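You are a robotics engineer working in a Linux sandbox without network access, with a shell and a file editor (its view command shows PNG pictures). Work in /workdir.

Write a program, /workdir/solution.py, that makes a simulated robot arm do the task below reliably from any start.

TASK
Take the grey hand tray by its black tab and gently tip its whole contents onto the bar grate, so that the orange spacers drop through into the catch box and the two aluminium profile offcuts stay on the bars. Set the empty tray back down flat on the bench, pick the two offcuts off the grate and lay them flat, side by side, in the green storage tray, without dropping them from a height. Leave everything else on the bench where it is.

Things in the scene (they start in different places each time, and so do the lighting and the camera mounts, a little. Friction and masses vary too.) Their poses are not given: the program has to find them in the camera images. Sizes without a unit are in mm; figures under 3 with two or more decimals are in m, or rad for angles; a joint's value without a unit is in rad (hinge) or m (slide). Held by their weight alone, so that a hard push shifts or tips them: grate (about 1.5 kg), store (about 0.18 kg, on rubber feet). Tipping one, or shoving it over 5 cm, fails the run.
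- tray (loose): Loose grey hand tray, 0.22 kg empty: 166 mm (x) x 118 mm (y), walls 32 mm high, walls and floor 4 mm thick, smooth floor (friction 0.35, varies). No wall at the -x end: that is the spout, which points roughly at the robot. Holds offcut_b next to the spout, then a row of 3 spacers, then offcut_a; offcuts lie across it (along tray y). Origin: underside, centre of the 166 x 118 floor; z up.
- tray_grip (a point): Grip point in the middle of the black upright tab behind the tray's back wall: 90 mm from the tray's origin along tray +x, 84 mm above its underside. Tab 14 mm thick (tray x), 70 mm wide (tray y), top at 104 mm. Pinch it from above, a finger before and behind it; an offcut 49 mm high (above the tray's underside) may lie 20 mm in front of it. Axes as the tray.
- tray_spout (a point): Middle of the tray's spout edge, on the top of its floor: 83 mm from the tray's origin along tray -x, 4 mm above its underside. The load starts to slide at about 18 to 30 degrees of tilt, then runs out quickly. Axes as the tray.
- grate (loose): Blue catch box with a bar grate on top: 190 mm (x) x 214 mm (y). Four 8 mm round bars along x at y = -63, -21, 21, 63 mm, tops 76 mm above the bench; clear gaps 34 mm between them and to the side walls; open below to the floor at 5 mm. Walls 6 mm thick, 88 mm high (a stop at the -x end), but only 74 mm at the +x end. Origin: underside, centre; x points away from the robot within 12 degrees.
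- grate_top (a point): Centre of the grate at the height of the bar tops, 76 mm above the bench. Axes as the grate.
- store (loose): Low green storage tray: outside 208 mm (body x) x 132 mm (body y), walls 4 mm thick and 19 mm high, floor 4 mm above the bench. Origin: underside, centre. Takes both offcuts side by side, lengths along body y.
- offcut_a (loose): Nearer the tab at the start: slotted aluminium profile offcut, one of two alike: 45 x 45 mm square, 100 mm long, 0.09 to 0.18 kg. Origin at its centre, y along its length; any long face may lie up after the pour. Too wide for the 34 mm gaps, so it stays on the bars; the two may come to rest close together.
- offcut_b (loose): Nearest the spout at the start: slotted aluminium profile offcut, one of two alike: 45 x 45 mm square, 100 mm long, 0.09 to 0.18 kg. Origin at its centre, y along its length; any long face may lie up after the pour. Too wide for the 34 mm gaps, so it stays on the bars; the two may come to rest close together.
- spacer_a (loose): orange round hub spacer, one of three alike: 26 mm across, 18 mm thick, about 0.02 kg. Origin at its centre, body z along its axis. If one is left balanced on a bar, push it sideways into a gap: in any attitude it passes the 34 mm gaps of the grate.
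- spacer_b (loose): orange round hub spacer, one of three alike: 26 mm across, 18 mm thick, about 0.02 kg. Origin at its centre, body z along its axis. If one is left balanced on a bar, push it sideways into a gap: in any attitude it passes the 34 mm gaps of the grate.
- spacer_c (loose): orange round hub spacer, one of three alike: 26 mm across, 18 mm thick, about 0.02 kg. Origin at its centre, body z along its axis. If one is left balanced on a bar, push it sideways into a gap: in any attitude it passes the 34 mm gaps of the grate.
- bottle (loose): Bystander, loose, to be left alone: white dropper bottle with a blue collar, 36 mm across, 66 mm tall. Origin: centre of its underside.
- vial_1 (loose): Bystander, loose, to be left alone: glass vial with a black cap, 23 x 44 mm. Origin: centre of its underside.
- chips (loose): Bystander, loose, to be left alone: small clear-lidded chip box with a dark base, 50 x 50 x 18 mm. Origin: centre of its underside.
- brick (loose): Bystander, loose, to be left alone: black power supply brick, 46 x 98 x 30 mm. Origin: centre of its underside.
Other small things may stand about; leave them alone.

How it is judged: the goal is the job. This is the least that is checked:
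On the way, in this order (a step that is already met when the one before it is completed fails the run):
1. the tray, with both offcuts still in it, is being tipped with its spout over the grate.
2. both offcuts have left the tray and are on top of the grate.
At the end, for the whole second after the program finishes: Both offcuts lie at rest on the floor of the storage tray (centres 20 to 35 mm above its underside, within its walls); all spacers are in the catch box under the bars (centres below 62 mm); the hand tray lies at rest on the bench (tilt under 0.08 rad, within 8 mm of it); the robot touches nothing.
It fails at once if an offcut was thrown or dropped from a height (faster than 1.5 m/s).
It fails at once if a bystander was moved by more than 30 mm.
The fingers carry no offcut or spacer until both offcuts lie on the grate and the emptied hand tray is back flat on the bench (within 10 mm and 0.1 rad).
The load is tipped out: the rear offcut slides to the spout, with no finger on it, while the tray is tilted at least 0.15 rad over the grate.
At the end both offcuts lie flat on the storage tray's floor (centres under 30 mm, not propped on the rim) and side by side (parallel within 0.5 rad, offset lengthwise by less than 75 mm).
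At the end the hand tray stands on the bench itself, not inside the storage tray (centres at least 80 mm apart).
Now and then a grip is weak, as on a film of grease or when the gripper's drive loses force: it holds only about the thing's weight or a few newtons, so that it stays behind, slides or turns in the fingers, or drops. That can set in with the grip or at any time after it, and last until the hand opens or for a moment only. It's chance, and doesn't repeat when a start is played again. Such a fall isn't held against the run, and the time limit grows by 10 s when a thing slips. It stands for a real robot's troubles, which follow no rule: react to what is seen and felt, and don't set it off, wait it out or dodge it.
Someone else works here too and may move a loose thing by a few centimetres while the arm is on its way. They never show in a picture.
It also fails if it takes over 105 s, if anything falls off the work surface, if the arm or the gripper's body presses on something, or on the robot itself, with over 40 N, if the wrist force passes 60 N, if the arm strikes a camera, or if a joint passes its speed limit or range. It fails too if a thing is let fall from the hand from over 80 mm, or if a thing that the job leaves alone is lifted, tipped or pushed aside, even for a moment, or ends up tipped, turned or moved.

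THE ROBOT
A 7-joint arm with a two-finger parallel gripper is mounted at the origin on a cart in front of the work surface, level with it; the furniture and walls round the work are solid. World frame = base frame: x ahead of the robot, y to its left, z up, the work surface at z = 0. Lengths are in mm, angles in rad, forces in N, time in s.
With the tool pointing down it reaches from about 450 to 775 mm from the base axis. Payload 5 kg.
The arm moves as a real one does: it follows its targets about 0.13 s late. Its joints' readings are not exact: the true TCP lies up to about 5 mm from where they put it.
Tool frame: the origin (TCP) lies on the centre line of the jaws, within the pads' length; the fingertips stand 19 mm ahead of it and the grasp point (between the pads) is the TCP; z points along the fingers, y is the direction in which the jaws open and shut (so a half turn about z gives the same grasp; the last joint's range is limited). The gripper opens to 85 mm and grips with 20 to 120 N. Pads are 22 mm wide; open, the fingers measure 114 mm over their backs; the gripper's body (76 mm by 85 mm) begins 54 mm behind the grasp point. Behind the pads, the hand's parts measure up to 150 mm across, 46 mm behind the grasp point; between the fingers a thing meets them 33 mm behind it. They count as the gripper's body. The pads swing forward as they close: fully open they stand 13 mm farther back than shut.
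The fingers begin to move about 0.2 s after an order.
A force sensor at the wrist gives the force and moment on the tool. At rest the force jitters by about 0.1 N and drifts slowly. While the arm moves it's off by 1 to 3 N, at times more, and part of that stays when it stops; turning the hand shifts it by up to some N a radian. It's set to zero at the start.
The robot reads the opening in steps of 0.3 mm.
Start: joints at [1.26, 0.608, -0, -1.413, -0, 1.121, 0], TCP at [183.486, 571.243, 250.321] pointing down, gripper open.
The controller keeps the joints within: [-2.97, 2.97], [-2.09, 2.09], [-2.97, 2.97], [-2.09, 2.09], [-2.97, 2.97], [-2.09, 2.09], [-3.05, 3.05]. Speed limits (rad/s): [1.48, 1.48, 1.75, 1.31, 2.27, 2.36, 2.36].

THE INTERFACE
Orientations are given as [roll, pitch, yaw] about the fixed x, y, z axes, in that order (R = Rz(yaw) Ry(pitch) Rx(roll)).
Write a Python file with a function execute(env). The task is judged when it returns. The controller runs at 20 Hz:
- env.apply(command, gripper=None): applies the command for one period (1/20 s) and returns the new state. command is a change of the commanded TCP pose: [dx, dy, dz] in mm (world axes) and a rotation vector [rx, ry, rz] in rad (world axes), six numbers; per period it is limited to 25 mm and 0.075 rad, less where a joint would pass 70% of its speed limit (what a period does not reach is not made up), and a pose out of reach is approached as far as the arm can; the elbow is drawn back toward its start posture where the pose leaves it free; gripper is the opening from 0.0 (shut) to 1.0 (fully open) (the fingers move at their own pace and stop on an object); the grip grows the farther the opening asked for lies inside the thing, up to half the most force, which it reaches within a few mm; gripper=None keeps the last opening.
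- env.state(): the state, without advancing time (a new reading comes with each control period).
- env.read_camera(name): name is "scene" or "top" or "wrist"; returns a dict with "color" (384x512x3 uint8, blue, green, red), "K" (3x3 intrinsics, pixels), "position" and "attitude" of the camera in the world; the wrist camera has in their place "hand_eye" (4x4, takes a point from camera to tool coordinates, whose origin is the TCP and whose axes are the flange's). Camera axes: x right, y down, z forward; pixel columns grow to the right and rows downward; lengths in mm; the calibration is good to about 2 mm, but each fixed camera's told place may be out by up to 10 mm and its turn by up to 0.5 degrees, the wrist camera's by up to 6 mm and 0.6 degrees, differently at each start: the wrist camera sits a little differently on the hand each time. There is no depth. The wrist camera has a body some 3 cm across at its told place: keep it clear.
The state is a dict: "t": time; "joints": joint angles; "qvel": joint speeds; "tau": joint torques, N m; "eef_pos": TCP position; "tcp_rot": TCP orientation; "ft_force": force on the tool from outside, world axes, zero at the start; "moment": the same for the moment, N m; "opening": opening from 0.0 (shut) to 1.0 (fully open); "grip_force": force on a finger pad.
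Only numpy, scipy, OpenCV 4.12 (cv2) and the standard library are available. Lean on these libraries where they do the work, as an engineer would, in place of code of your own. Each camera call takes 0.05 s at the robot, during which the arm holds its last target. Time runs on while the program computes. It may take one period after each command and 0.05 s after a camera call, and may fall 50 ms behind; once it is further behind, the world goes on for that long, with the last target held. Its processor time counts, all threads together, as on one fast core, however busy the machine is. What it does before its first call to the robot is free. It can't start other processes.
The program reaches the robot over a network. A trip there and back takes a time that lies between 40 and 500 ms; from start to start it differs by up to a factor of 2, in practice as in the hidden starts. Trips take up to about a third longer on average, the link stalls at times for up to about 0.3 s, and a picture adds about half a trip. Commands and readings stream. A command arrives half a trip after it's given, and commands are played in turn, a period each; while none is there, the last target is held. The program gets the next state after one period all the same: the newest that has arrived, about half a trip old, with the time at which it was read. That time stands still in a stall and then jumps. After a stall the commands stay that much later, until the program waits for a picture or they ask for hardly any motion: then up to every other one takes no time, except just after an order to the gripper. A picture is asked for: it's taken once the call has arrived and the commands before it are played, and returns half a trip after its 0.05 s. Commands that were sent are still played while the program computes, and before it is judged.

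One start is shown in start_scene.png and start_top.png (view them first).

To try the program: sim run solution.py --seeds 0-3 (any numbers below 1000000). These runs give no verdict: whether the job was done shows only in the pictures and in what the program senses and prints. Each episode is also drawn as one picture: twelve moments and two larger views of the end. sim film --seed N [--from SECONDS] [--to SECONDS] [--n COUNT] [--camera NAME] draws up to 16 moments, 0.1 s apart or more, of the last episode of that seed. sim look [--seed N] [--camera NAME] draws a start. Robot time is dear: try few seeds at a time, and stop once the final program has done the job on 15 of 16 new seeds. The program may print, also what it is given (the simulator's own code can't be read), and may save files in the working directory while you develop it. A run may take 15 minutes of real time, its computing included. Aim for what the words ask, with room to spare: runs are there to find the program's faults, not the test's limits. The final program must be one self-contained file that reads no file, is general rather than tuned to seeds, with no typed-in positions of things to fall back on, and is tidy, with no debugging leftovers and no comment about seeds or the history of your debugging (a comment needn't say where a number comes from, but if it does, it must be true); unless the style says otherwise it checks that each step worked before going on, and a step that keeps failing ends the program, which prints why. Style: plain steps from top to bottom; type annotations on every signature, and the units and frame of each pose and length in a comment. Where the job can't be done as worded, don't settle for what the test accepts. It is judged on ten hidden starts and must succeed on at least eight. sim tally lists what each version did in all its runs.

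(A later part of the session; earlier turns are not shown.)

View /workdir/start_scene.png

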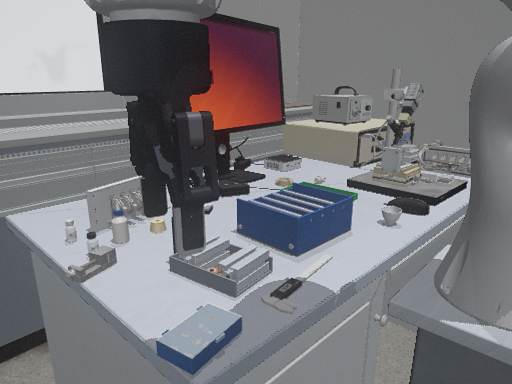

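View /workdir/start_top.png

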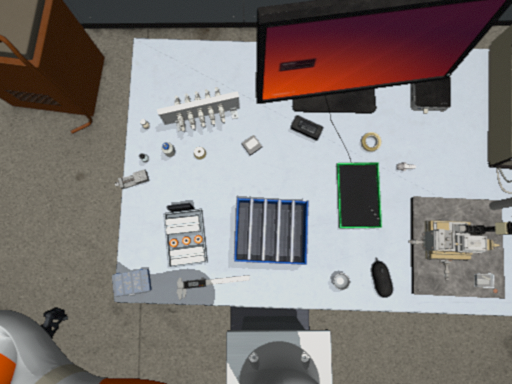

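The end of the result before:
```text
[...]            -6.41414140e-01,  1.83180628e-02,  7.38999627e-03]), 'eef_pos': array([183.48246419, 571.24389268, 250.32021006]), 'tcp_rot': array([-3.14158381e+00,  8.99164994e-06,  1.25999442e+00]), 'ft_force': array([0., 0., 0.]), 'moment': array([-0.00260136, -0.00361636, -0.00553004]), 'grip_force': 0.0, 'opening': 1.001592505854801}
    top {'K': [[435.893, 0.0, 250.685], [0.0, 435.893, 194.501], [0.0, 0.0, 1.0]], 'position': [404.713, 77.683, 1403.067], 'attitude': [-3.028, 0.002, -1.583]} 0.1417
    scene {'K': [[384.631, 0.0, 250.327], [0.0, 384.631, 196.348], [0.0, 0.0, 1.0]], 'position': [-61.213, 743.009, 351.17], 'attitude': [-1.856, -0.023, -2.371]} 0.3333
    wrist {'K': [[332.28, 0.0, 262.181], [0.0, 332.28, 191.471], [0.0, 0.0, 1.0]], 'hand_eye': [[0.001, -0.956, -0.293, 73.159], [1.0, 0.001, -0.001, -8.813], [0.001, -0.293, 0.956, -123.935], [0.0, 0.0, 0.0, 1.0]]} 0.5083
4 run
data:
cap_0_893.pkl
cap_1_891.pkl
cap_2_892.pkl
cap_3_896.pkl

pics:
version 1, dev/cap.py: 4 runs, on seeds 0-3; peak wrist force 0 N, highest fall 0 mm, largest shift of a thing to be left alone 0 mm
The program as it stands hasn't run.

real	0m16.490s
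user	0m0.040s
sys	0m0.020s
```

```bash
cd /workdir; for s in 4 5 6 7 8 9 10 11; do sim look --seed $s --camera top; done; ls pics; cat > dev/m.py <<'E'
import pickle,glob,cv2,numpy as np
rows=[]
for f in sorted(glob.glob('data/cap_*')):
    d=pickle.load(open(f,'rb'))
    rows.append(np.hstack([d[n]['color'] for n in ['top','scene','wrist']]))
cv2.imwrite('dev/o.png',np.vstack(rows))
E
python3 dev/m.py
```

View /workdir/dev/o.png

```text
picture: /workdir/pics/look_1.png
picture: /workdir/pics/look_2.png
picture: /workdir/pics/look_3.png
picture: /workdir/pics/look_4.png
picture: /workdir/pics/look_5.png
picture: /workdir/pics/look_6.png
picture: /workdir/pics/look_7.png
picture: /workdir/pics/look_8.png
look_1.png
look_2.png
look_3.png
look_4.png
look_5.png
look_6.png
look_7.png
look_8.png
```

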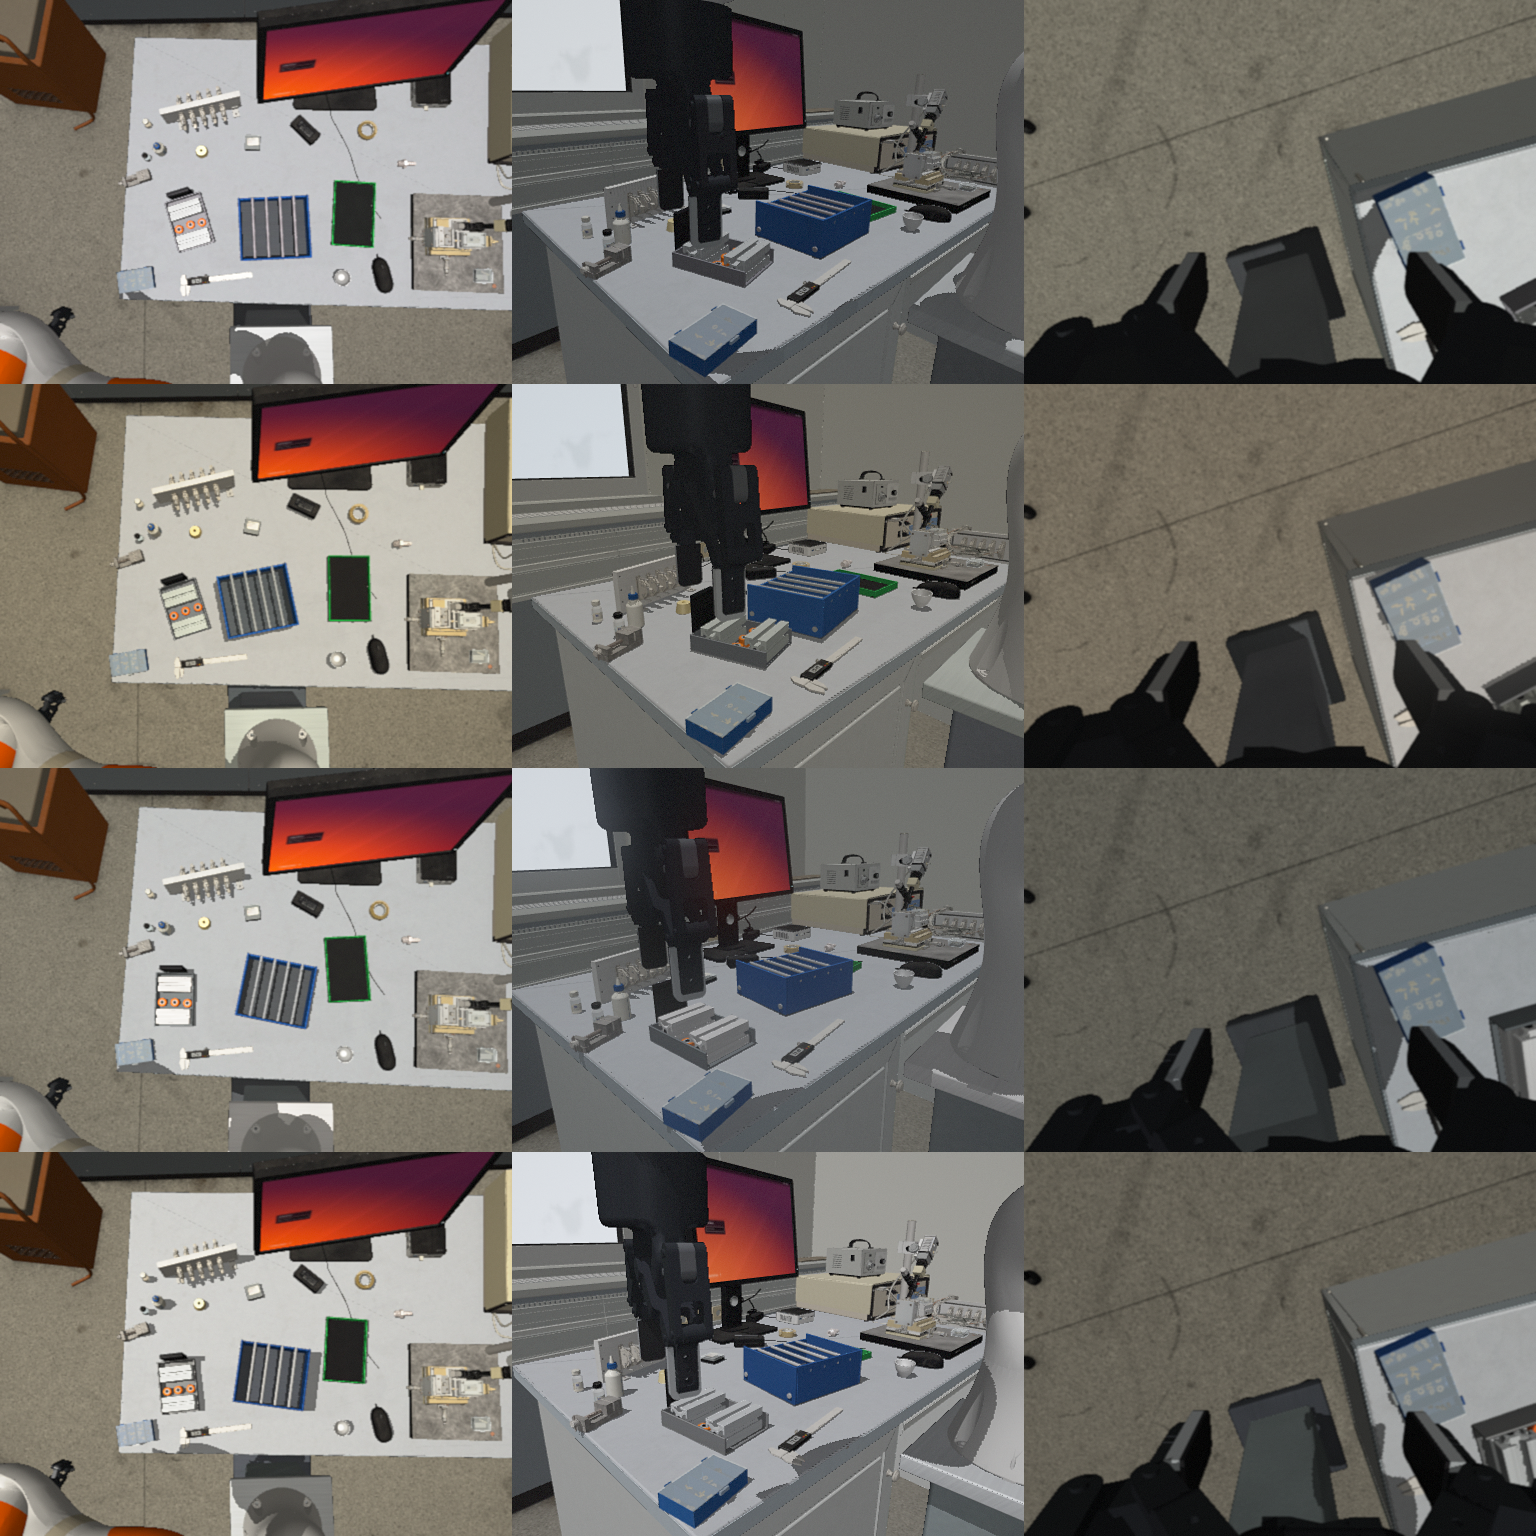

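```bash
cd /workdir; python3 -c "
import cv2,numpy as np
im=[cv2.imread(f'pics/look_{i}.png') for i in range(1,9)]
print(im[0].shape)
im=[cv2.resize(i[60:330,100:470],None,fx=1.5,fy=1.5,interpolation=cv2.INTER_CUBIC) for i in im]
im.append(im[0]*0)
cv2.imwrite('dev/o.png',np.vstack([np.hstack(im[i:i+3]) for i in (0,3,6)]))"
```

View /workdir/dev/o.png

```text
(384, 512, 3)
```

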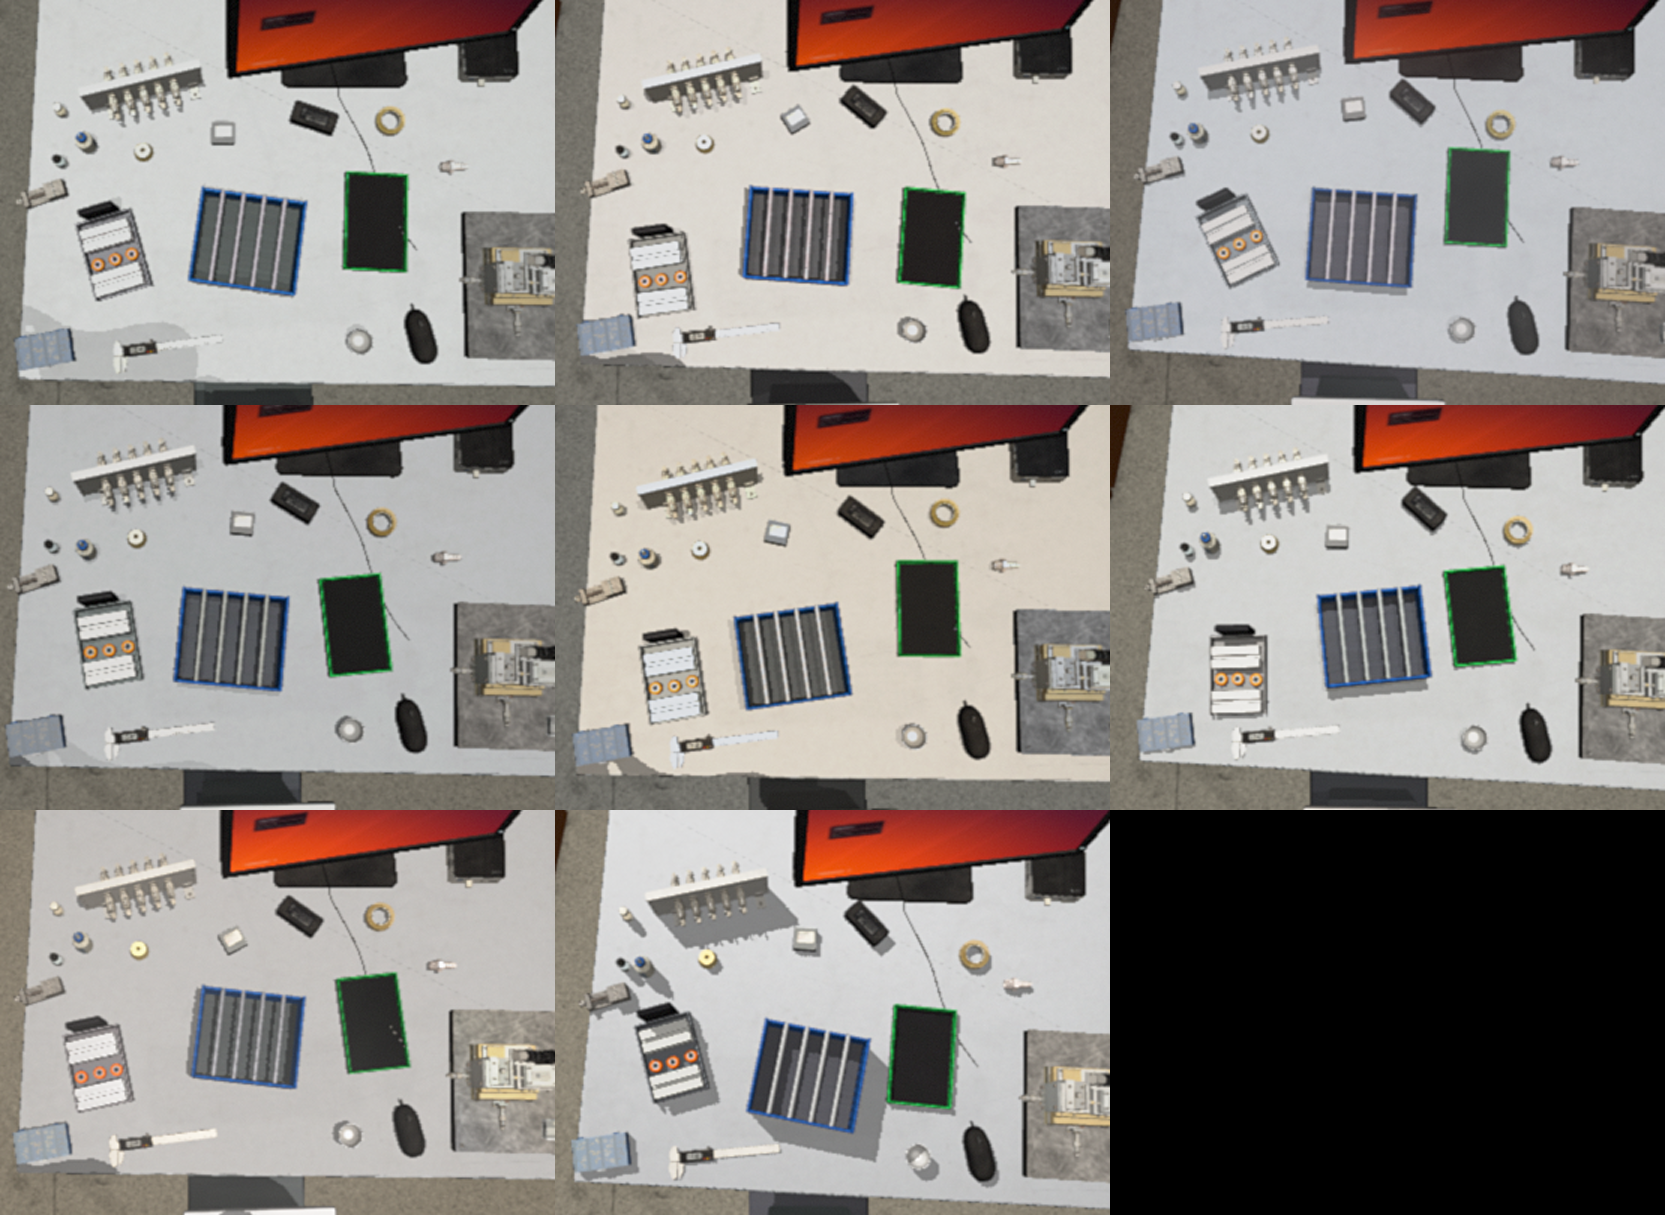

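```bash
cd /workdir; cat > dev/lib.py <<'E'
import numpy as np, cv2, pickle, os
from scipy.spatial.transform import Rotation as Rot
DT=0.05
def down(yaw): return Rot.from_euler('xyz',[np.pi,0,yaw])
def on_plane(c,px,z):
    R=Rot.from_euler('xyz',c['attitude']).as_matrix(); p=np.array(c['position'])
    px=np.atleast_2d(px).astype(float)
    d=np.c_[px,np.ones(len(px))]@np.linalg.inv(c['K']).T@R.T
    return p+d*((z-p[2])/d[:,2])[:,None]
def rect(c,mask,z):
    mask=cv2.morphologyEx(mask.astype(np.uint8),cv2.MORPH_CLOSE,np.ones((5,5),np.uint8))
    cs,_=cv2.findContours(mask,cv2.RETR_EXTERNAL,cv2.CHAIN_APPROX_NONE)
    out=[]
    for k in cs:
        w=on_plane(c,k[:,0],z)[:,:2].astype(np.float32)
        (x,y),(a,b),t=cv2.minAreaRect(w); t=np.radians(t)
        while t>np.pi/4: t-=np.pi/2; a,b=b,a
        out.append((x,y,t,a,b))
    return out
def coarse(c):
    h,s,v=cv2.split(cv2.cvtColor(c['color'],cv2.COLOR_BGR2HSV))
    g=min(rect(c,(h>100)&(h<120)&(s>130)&(v>40),85),key=lambda r:abs(r[3]-190)+abs(r[4]-214))
    st=min(rect(c,(h>50)&(h<85)&(s>110)&(v>40),19),key=lambda r:abs(r[3]-208)+abs(r[4]-132))
    o=[r for r in rect(c,(h>4)&(h<18)&(s>110)&(v>120),22) if 450<np.hypot(r[0],r[1])<775]
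    t=min(o,key=lambda r:abs(r[3]-26)+abs(r[4]-96))
    return g,st,t
class Arm:
    def __init__(s,env):
        s.env=env; st=env.state(); s.p=st['eef_pos'].copy(); s.r=Rot.from_euler('xyz',st['tcp_rot']); s.log=[]; s.pics=[]
    def step(s,p,r,g=None):
        st=s.env.apply(np.r_[p-s.p,(r*s.r.inv()).as_rotvec()],g); s.p=np.array(p,float); s.r=r
        s.log.append(dict(st,cmd=s.p.copy(),cmdr=r.as_quat())); return st
    def move(s,p,r,v=250,w=1.0,g=None):
        p=np.array(p,float); p0,r0=s.p.copy(),s.r; rv=(r*r0.inv()).as_rotvec()
        d=np.linalg.norm(p-p0)
        T=max(1.57*d/v,1.57*np.linalg.norm(rv)/w,np.sqrt(4.93*d/800),0.2); n=int(np.ceil(T/DT))
        for i in range(1,n+1):
            u=(1-np.cos(np.pi*i/n))/2
            s.step(p0+u*(p-p0),Rot.from_rotvec(u*rv)*r0,g)
    def hold(s,T,g=None):
        for _ in range(int(round(T/DT))): st=s.step(s.p,s.r,g)
        return st
    def pic(s,name,tag):
        c=s.env.read_camera(name); c=dict(c,tag=tag,name=name,st=s.env.state(),cmd=s.p.copy()); s.pics.append(c); return c
    def save(s,pre):
        key=int(abs(s.pics[0]['position'][0])*1000)
        pickle.dump(dict(pics=s.pics,log=s.log),open(f'/workdir/data/{pre}_{key}.pkl','wb')); print('saved',key)
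E
python3 -c "
import sys;sys.path.insert(0,'dev')
from lib import *
import glob
for f in sorted(glob.glob('data/cap*')):
    print(np.round(coarse(pickle.load(open(f,'rb'))['top']),2))
"
cat > dev/e1.py <<'E'
import sys; sys.path.insert(0,'/workdir/dev')
from lib import *
def execute(env):
    a=Arm(env); g,st,t=coarse(a.pic('top','top')); a.pic('scene','scene'); a.pic('wrist','start')
    def look(r,dx,dy,z,dyaw,tag):
        c,s=np.cos(r[2]),np.sin(r[2])
        a.move([r[0]+c*dx-s*dy,r[1]+s*dx+c*dy,z],down(r[2]+dyaw)); a.hold(.4); p=a.pic('wrist',tag)
        print(tag,p['st']['t'],np.round(p['st']['eef_pos']-a.p,2),np.round(p['st']['ft_force'],1))
    look(t,40,-20,250,np.pi/2,'tray_hi')
    look(t,90,0,150,np.pi/2,'tray_lo'); a.pic('top','top2')
    look(t,90,0,250,np.pi/2,'tray_hi2')
    look(g,0,-20,280,np.pi/2,'grate_hi'); a.pic('top','top3'); a.pic('scene','scene3')
    look(g,0,0,190,np.pi/2,'grate_lo')
    look(g,0,0,260,0,'grate_0')
    look(g,0,20,280,-np.pi/2,'grate_m')
    look(g,0,0,260,0,'grate_0b')
    look(st,0,-10,220,np.pi/2,'store_hi')
    a.hold(1.2,0.7); a.pic('wrist','g07'); a.hold(1.5,0.); a.pic('wrist','g0')
    a.save('e1')
E
sim run dev/e1.py --seeds 1,11 || sim run dev/e1.py --seeds 1-2
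```

```text
[[ 4.5482e+02  8.5100e+00  3.0000e-02  1.8538e+02  2.1084e+02]
 [ 4.9934e+02 -2.4690e+02 -8.0000e-02  2.0612e+02  1.3215e+02]
 [ 4.6743e+02  2.7287e+02  2.8000e-01  2.8120e+01  1.0259e+02]]
[[ 4.7209e+02  6.5160e+01  1.8000e-01  1.8447e+02  2.0994e+02]
 [ 5.1036e+02 -2.2348e+02 -2.0000e-02  2.0092e+02  1.3092e+02]
 [ 4.4757e+02  2.8620e+02  3.2000e-01  2.8060e+01  1.0716e+02]]
[[ 4.9184e+02  1.8480e+01 -2.0000e-01  1.8483e+02  2.1168e+02]
 [ 5.6654e+02 -2.0912e+02  5.0000e-02  2.0569e+02  1.3152e+02]
 [ 4.5970e+02  3.3271e+02 -4.0000e-02  2.6560e+01  1.0642e+02]]
[[ 4.7242e+02  2.1490e+01 -1.6000e-01  1.8345e+02  2.1138e+02]
 [ 5.5188e+02 -2.1933e+02 -1.1000e-01  2.0694e+02  1.3211e+02]
 [ 4.3916e+02  3.1747e+02  9.0000e-02  2.6710e+01  1.0281e+02]]
seed 1: ran (27.99 s)
  peaks (forces smoothed over 0.04 s; joint_speed as a share of its limit): {'wrist_N': 1.36, 'joint_speed': 0.57}
  printed:
    tray_hi 3.875 [0.   0.01 0.  ] [ 0.7  1.4 -0.6]
    tray_lo 5.3667 [0.   0.   0.01] [0.5 0.9 0.6]
    tray_hi2 7.0 [-0.  0. -0.] [0.6 0.9 0. ]
    grate_hi 9.3917 [0. 0. 0.] [ 0.5  0.6 -0. ]
    grate_lo 11.2083 [0.   0.   0.01] [0.7 0.7 0.1]
    grate_0 14.3417 [0. 0. 0.] [-0.8  0.5 -0.2]
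    grate_m 17.5167 [ 0. -0.  0.] [-1.   1.4  0. ]
    grate_0b 20.6417 [ 0.   -0.    0.01] [-0.7  0.3 -0.3]
    store_hi 23.4667 [0.01 0.02 0.  ] [0.3 0.7 0.4]
    saved 400149
seed 11: ran (29.61 s)
  peaks (forces smoothed over 0.04 s; joint_speed as a share of its limit): {'wrist_N': 1.37, 'joint_speed': 0.52}
  printed:
    tray_hi 4.15 [0.01 0.   0.01] [ 0.2 -0.1  0.1]
    tray_lo 5.6667 [0.01 0.01 0.01] [-0.1 -0.1  0.4]
    tray_hi2 7.3833 [0.01 0.   0.  ] [-0.  -0.1  0.3]
    grate_hi 10.225 [0.01 0.01 0.01] [-0.5 -0.1  0.7]
    grate_lo 12.15 [0.01 0.01 0.01] [ 0.2 -0.3  0.5]
    grate_0 15.3417 [0.01 0.01 0.01] [-0.1  0.3  0.2]
    grate_m 18.4917 [0.   0.01 0.  ] [ 0.3  0.5 -0.2]
    grate_0b 21.6667 [0.   0.   0.01] [-0.3  0.2  0.3]
    store_hi 25.0083 [0.   0.01 0.01] [-0.2 -0.4 -0.1]
    saved 377572
seed 1 drawn, picture: /workdir/pics/film_6_1.png
seed 11 drawn, picture: /workdir/pics/film_6_11.png
2 run
```

```bash
cd /workdir; cat > dev/show.py <<'E'
import pickle,sys,cv2,numpy as np
d=pickle.load(open(sys.argv[1],'rb')); tags=sys.argv[2:]
ims=[]
for p in d['pics']:
    if tags and p['tag'] not in tags: continue
    im=p['color'].copy(); cv2.putText(im,p['tag']+' %.1f'%p['st']['t'],(5,15),0,.5,(0,255,255)); ims.append(im)
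n=4 if len(ims)>9 else 3
while len(ims)%n: ims.append(ims[0]*0)
cv2.imwrite('dev/o.png',np.vstack([np.hstack(ims[i:i+n]) for i in range(0,len(ims),n)]))
E
python3 dev/show.py data/e1_377572.pkl; cp dev/o.png dev/o2.png; python3 dev/show.py data/e1_400149.pkl start tray_hi tray_lo grate_hi grate_lo store_hi
```

View /workdir/dev/o2.png

View /workdir/dev/o.png

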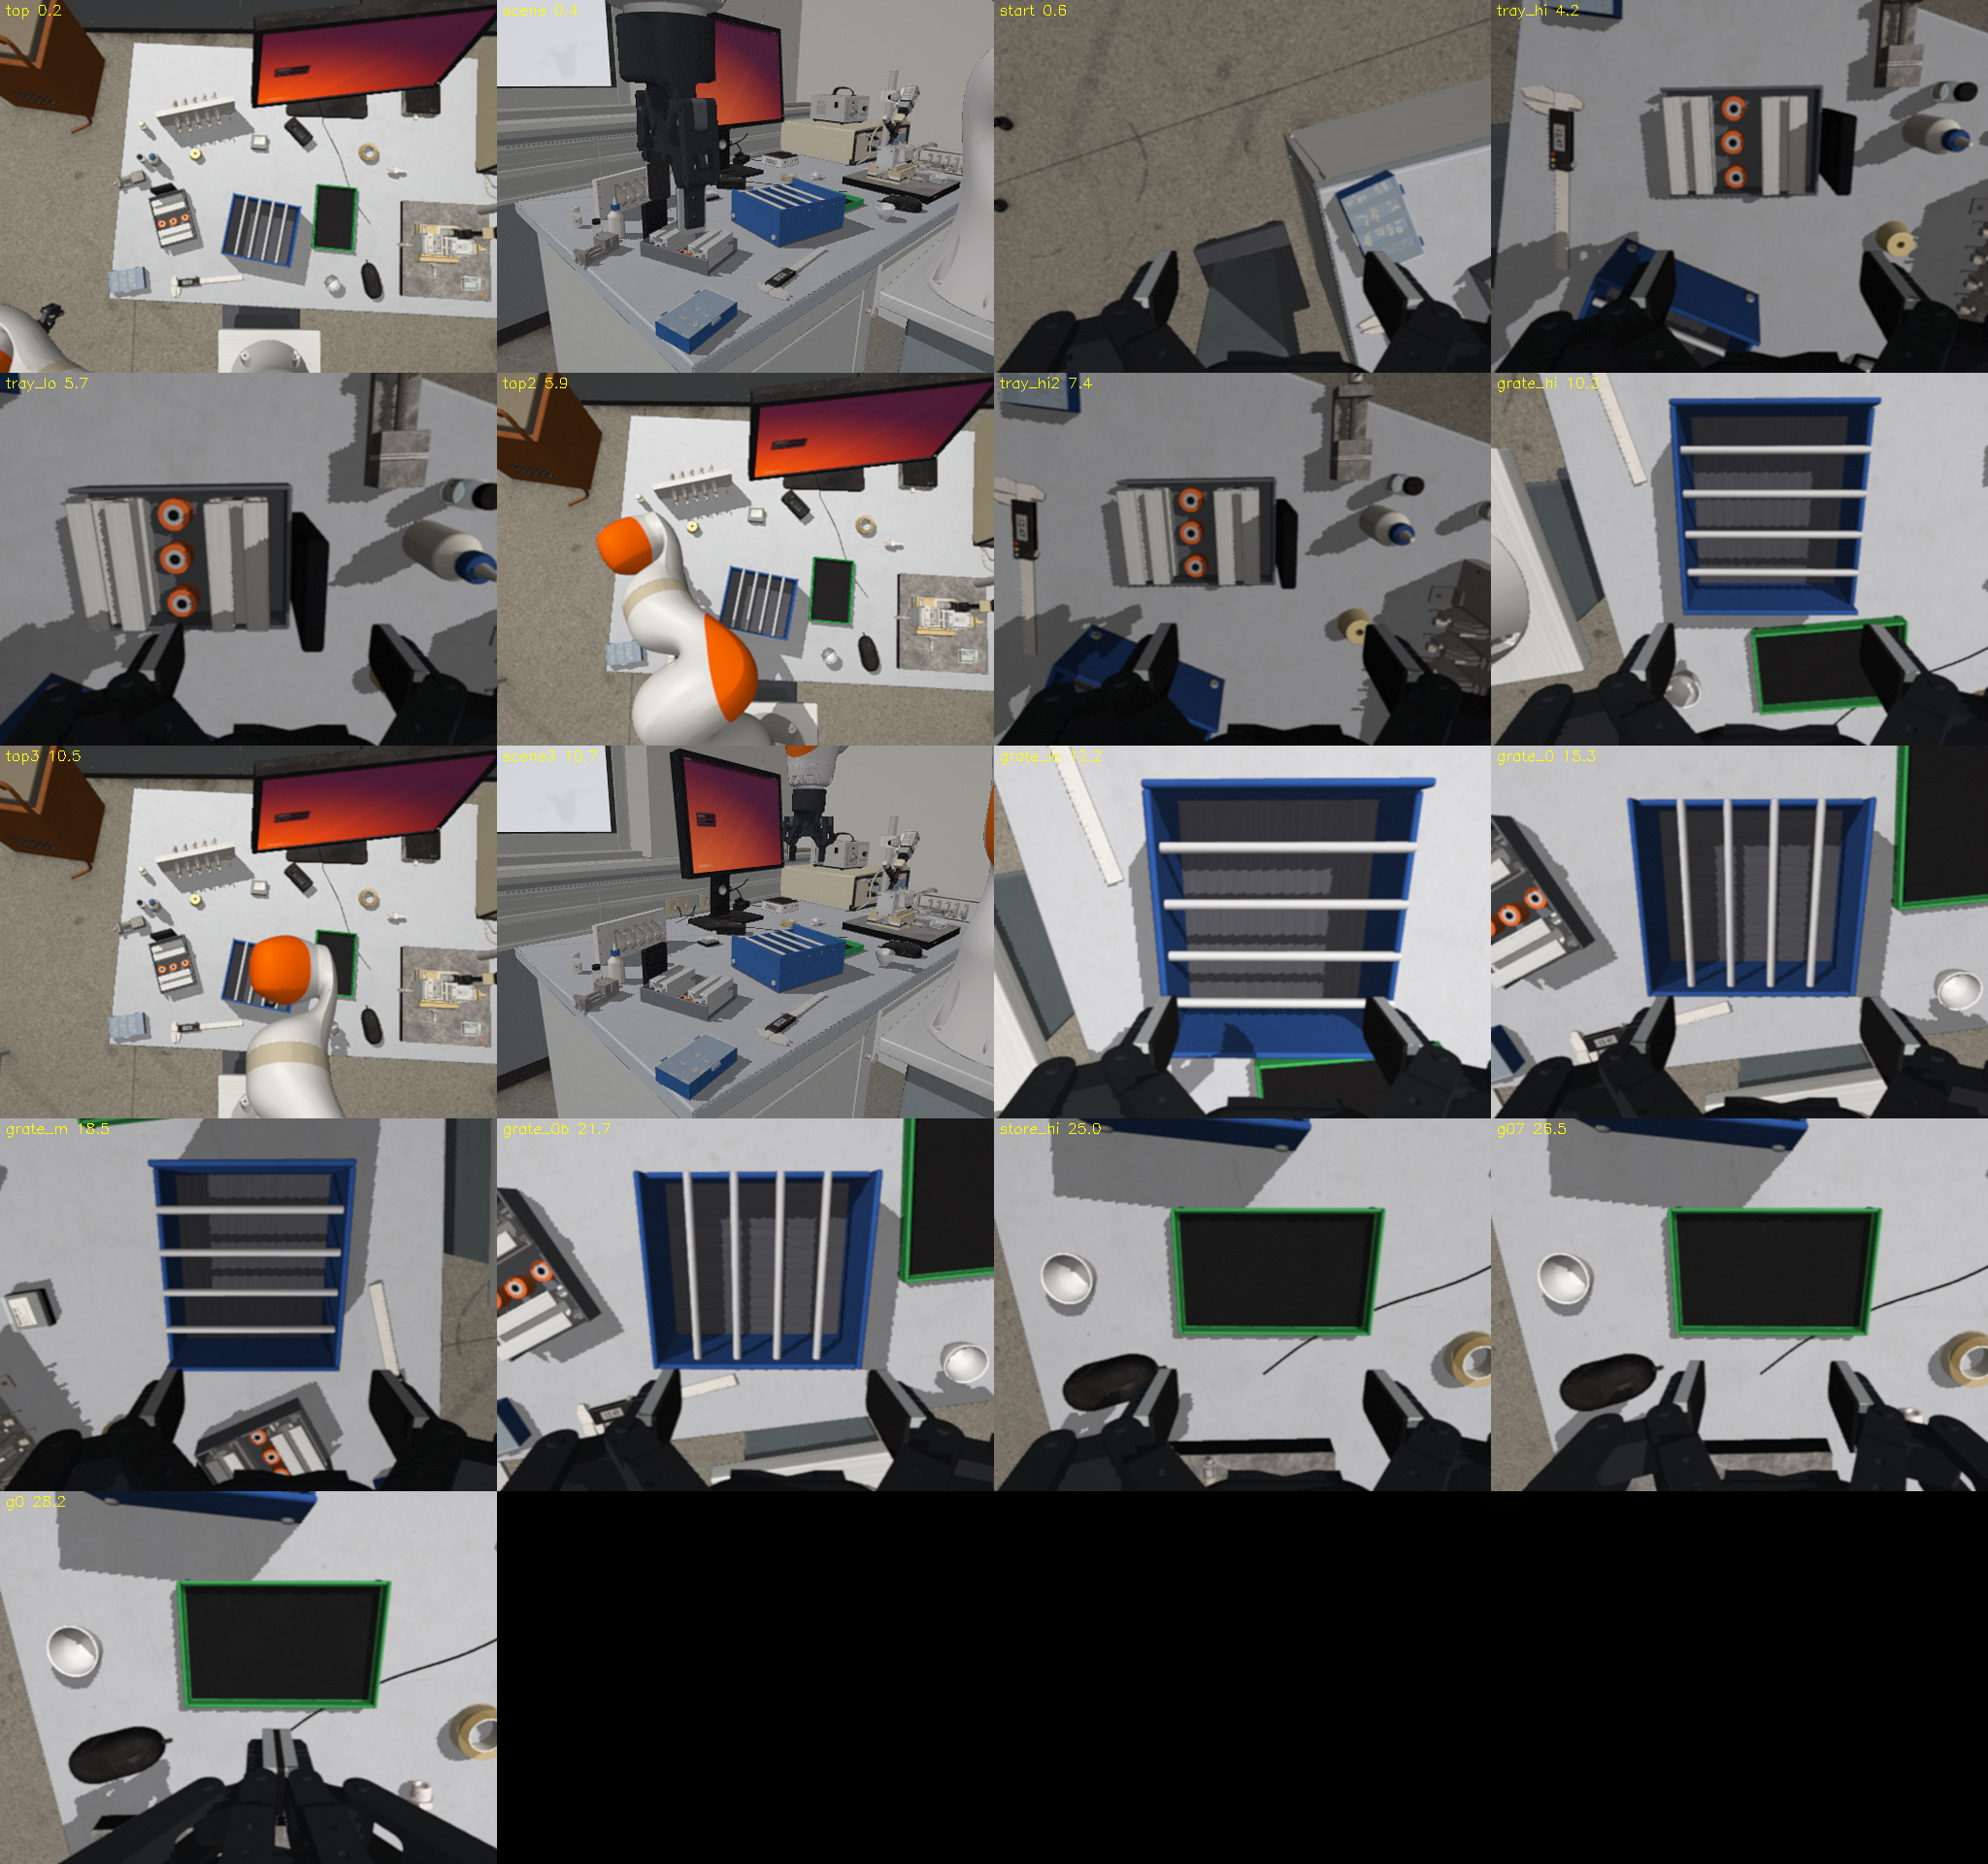

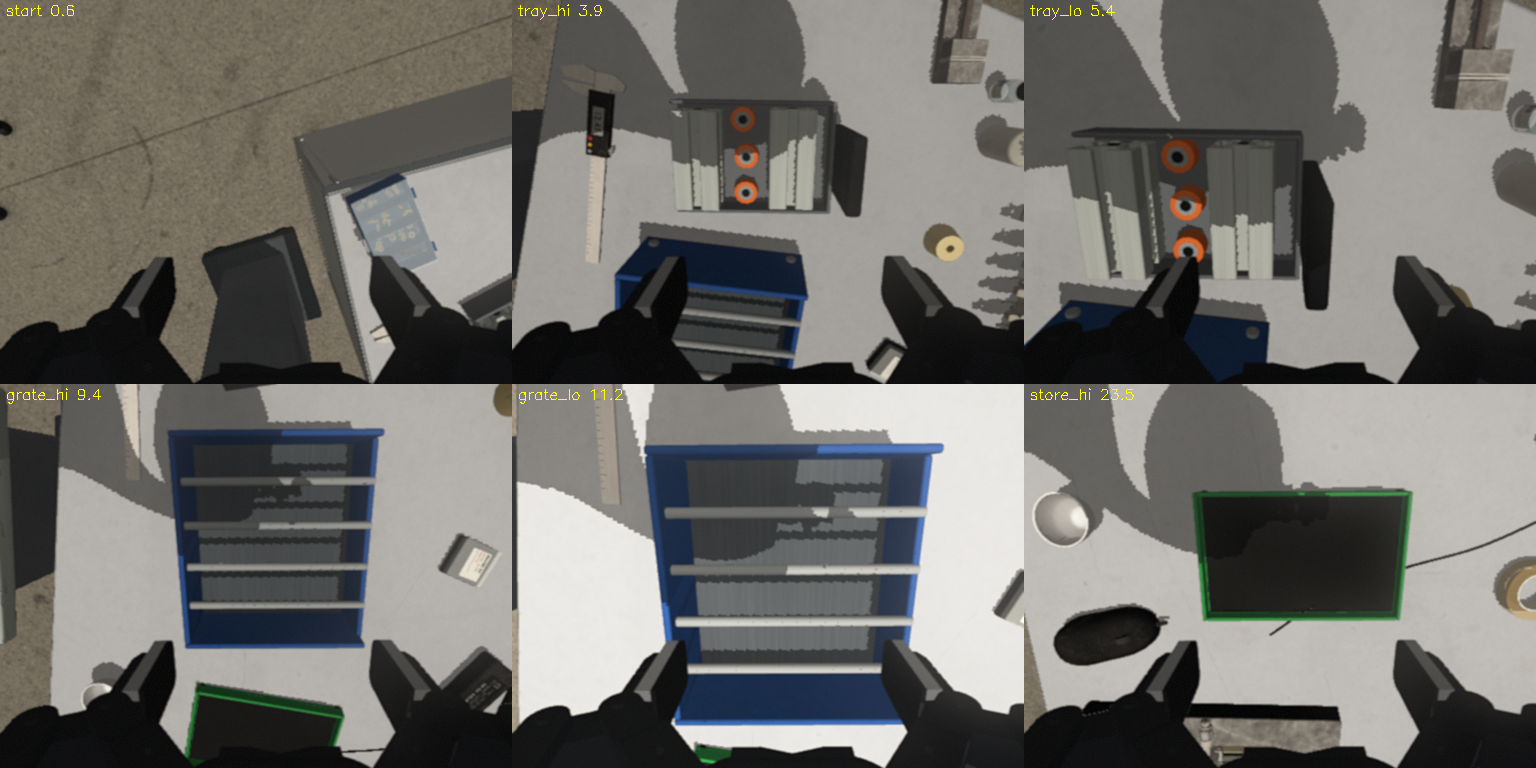

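```bash
cd /workdir; cat > dev/fit1.py <<'E'
import sys; sys.path.insert(0,'dev')
from lib import *
from scipy.optimize import least_squares
from scipy.ndimage import map_coordinates
def campose(p,e=np.zeros(6)):
    R=Rot.from_euler('xyz',p['st']['tcp_rot']).as_matrix(); H=np.array(p['hand_eye'])
    return R@Rot.from_rotvec(e[3:]).as_matrix()@H[:3,:3], p['st']['eef_pos']+R@(H[:3,3]+e[:3])
def proj(p,X,e=np.zeros(6)):
    R,t=campose(p,e); x=(X-t)@R@np.array(p['K']).T; return x[:,:2]/x[:,2:]
def body(q,X): return Rot.from_euler('xyz',[q[4],q[5],q[3]]).apply(X)+q[:3]
segs=[((-88,107,88),(88,107,88),(0,1,0)),((-88,-107,88),(88,-107,88),(0,-1,0)),((-95,-100,88),(-95,100,88),(-1,0,0)),((95,-95,74),(95,95,74),(1,0,0))]
P=np.vstack([np.linspace(a,b,30) for a,b,n in segs]); N=np.vstack([[n]*30 for a,b,n in segs]); T=np.vstack([[np.subtract(b,a)/200]*30 for a,b,n in segs])
def edges(p,q,e,w):
    im=p['color'].astype(float); F=im[...,0]-im[...,2]
    u=proj(p,body(q,P),e); t=proj(p,body(q,P+T),e)-u; o=proj(p,body(q,P+N),e)-u
    n=np.c_[t[:,1],-t[:,0]]; n/=np.linalg.norm(n,axis=1)[:,None]; n*=np.sign((n*o).sum(1))[:,None]
    s=np.arange(-w,w+.01,.25); pts=u[:,None]+s[None,:,None]*n[:,None]
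    f=lambda d: map_coordinates(F,[(pts+d*n[:,None])[...,1],(pts+d*n[:,None])[...,0]],order=1,mode='nearest')
    g=f(-1)-f(1); g*= (f(2.5)<12)
    k=g.argmax(1); ok=g.max(1)>10
    return u+s[k][:,None]*n,n,ok
for f in sys.argv[1:]:
    d=pickle.load(open(f,'rb')); pics={p['tag']:p for p in d['pics']}
    g,_,_=coarse(pics['top']); print(np.round(g,2))
    obs=[]
    for tag in ['grate_hi','grate_lo','grate_0','grate_m']:
        p=pics[tag]; q=np.array([g[0],g[1],0,g[2],0,0]); e=np.zeros(6)
        for w in (25,8,4):
            u,n,ok=edges(p,q,e,w)
            r=least_squares(lambda x:((proj(p,body(np.r_[x,0,0],P))-u)*n).sum(1)[ok],q[:4],loss='soft_l1',f_scale=.5); q[:4]=r.x
        print(tag,np.round(q[:4],3),ok.sum(),np.median(abs(r.fun))); obs.append((p,u,n,ok))
    def res(x,obs,free):
        e=np.zeros(6); e[free]=x[6:]
        return np.concatenate([((proj(p,body(x[:6],P),e)-u)*n).sum(1)[ok] for p,u,n,ok in obs]+[x[4:6]/0.005,e[:3]/4,e[3:]/.006])
    for sel,free in (((0,1,2,3),[0,1,3,4,5]),((0,3),[0,1,3,4,5]),((0,2),[0,1,3,4,5]),((1,2),[0,1,3,4,5])):
        r=least_squares(res,np.r_[q,np.zeros(len(free))],args=([obs[i] for i in sel],free),loss='soft_l1',f_scale=.5,x_scale='jac')
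        print(sel,np.round(r.x,4).tolist(),np.median(abs(r.fun)))
E
python3 dev/fit1.py data/e1*; python3 -c "
import pickle,cv2,numpy as np,glob
ims=[]
for f in glob.glob('data/e1*'):
    d=pickle.load(open(f,'rb')); pics={p['tag']:p for p in d['pics']}
    for t in ['tray_hi','g0']:
        im=pics[t]['color'][220:384,100:450]; im=(255*(im/255.)**.6).astype(np.uint8)
        ims.append(cv2.resize(im,None,fx=4,fy=4,interpolation=cv2.INTER_CUBIC))
cv2.imwrite('dev/o.png',np.vstack(ims[:3]))"
```

View /workdir/dev/o.png

```text
[ 4.4429e+02  2.8640e+01 -1.9000e-01  1.8480e+02  2.1022e+02]
grate_hi [ 4.6135e+02  2.4639e+01 -2.1140e+00 -1.8400e-01] 116 0.24570464873429845
grate_lo [ 4.60756e+02  2.53360e+01 -1.80800e+00 -1.84000e-01] 90 0.3608961854313778
grate_0 [ 4.52028e+02  3.11360e+01 -2.63700e+00 -1.85000e-01] 116 0.030274454382938226
grate_m [458.156  40.177  -2.604   6.098] 116 0.23747028745091137
(0, 1, 2, 3) [459.9172, 32.4132, -2.8617, 6.1018, -0.0008, -0.0032, 5.4734, -0.1963, 0.0084, 0.0053, -0.0027] 0.17208625729250543
(0, 3) [459.7278, 32.3592, -3.0787, 6.0992, -0.0009, 0.0004, 5.0146, -0.6316, 0.0068, 0.0067, 0.0] 0.16531748214191772
(0, 2) [459.9843, 32.308, -2.7528, 6.0993, -0.0036, -0.0017, 6.6644, -1.3633, 0.0043, 0.0024, 0.0001] 0.14734025487953864
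(1, 2) [460.283, 32.2362, -2.9224, 6.0987, -0.0008, -0.0081, 4.911, 0.0965, 0.0082, 0.0075, -0.0001] 0.15460549939053306
[4.7209e+02 6.5160e+01 1.8000e-01 1.8447e+02 2.0994e+02]
grate_hi [4.78275e+02 4.92970e+01 6.83000e-01 1.86000e-01] 116 0.2463700506145226
grate_lo [4.78673e+02 4.98940e+01 1.16500e+00 1.87000e-01] 101 0.38587332282710896
grate_0 [4.76737e+02 5.94140e+01 2.32000e-01 1.88000e-01] 115 0.2262195602207128
grate_m [4.86826e+02 6.09450e+01 2.44000e-01 1.88000e-01] 116 0.23383468263945384
(0, 1, 2, 3) [482.7807, 55.0045, 0.1565, 0.1892, -0.003, -0.0029, 3.124, 3.1954, -0.0056, 0.0054, -0.0019] 0.22240986406414004
(0, 3) [482.607, 55.0663, -0.1682, 0.1876, -0.0007, -0.0007, 2.5573, 4.3617, -0.0025, 0.007, -0.0002] 0.18596023989835625
(0, 2) [482.7729, 55.0944, 0.243, 0.1873, -0.0021, -0.0025, 4.0561, 3.4572, -0.0053, 0.0029, -0.0003] 0.20973071642085037
(1, 2) [482.8813, 54.9837, 0.2847, 0.1877, -0.0034, -0.005, 3.1425, 2.7484, -0.0076, 0.0054, -0.0003] 0.19845780031060625
```

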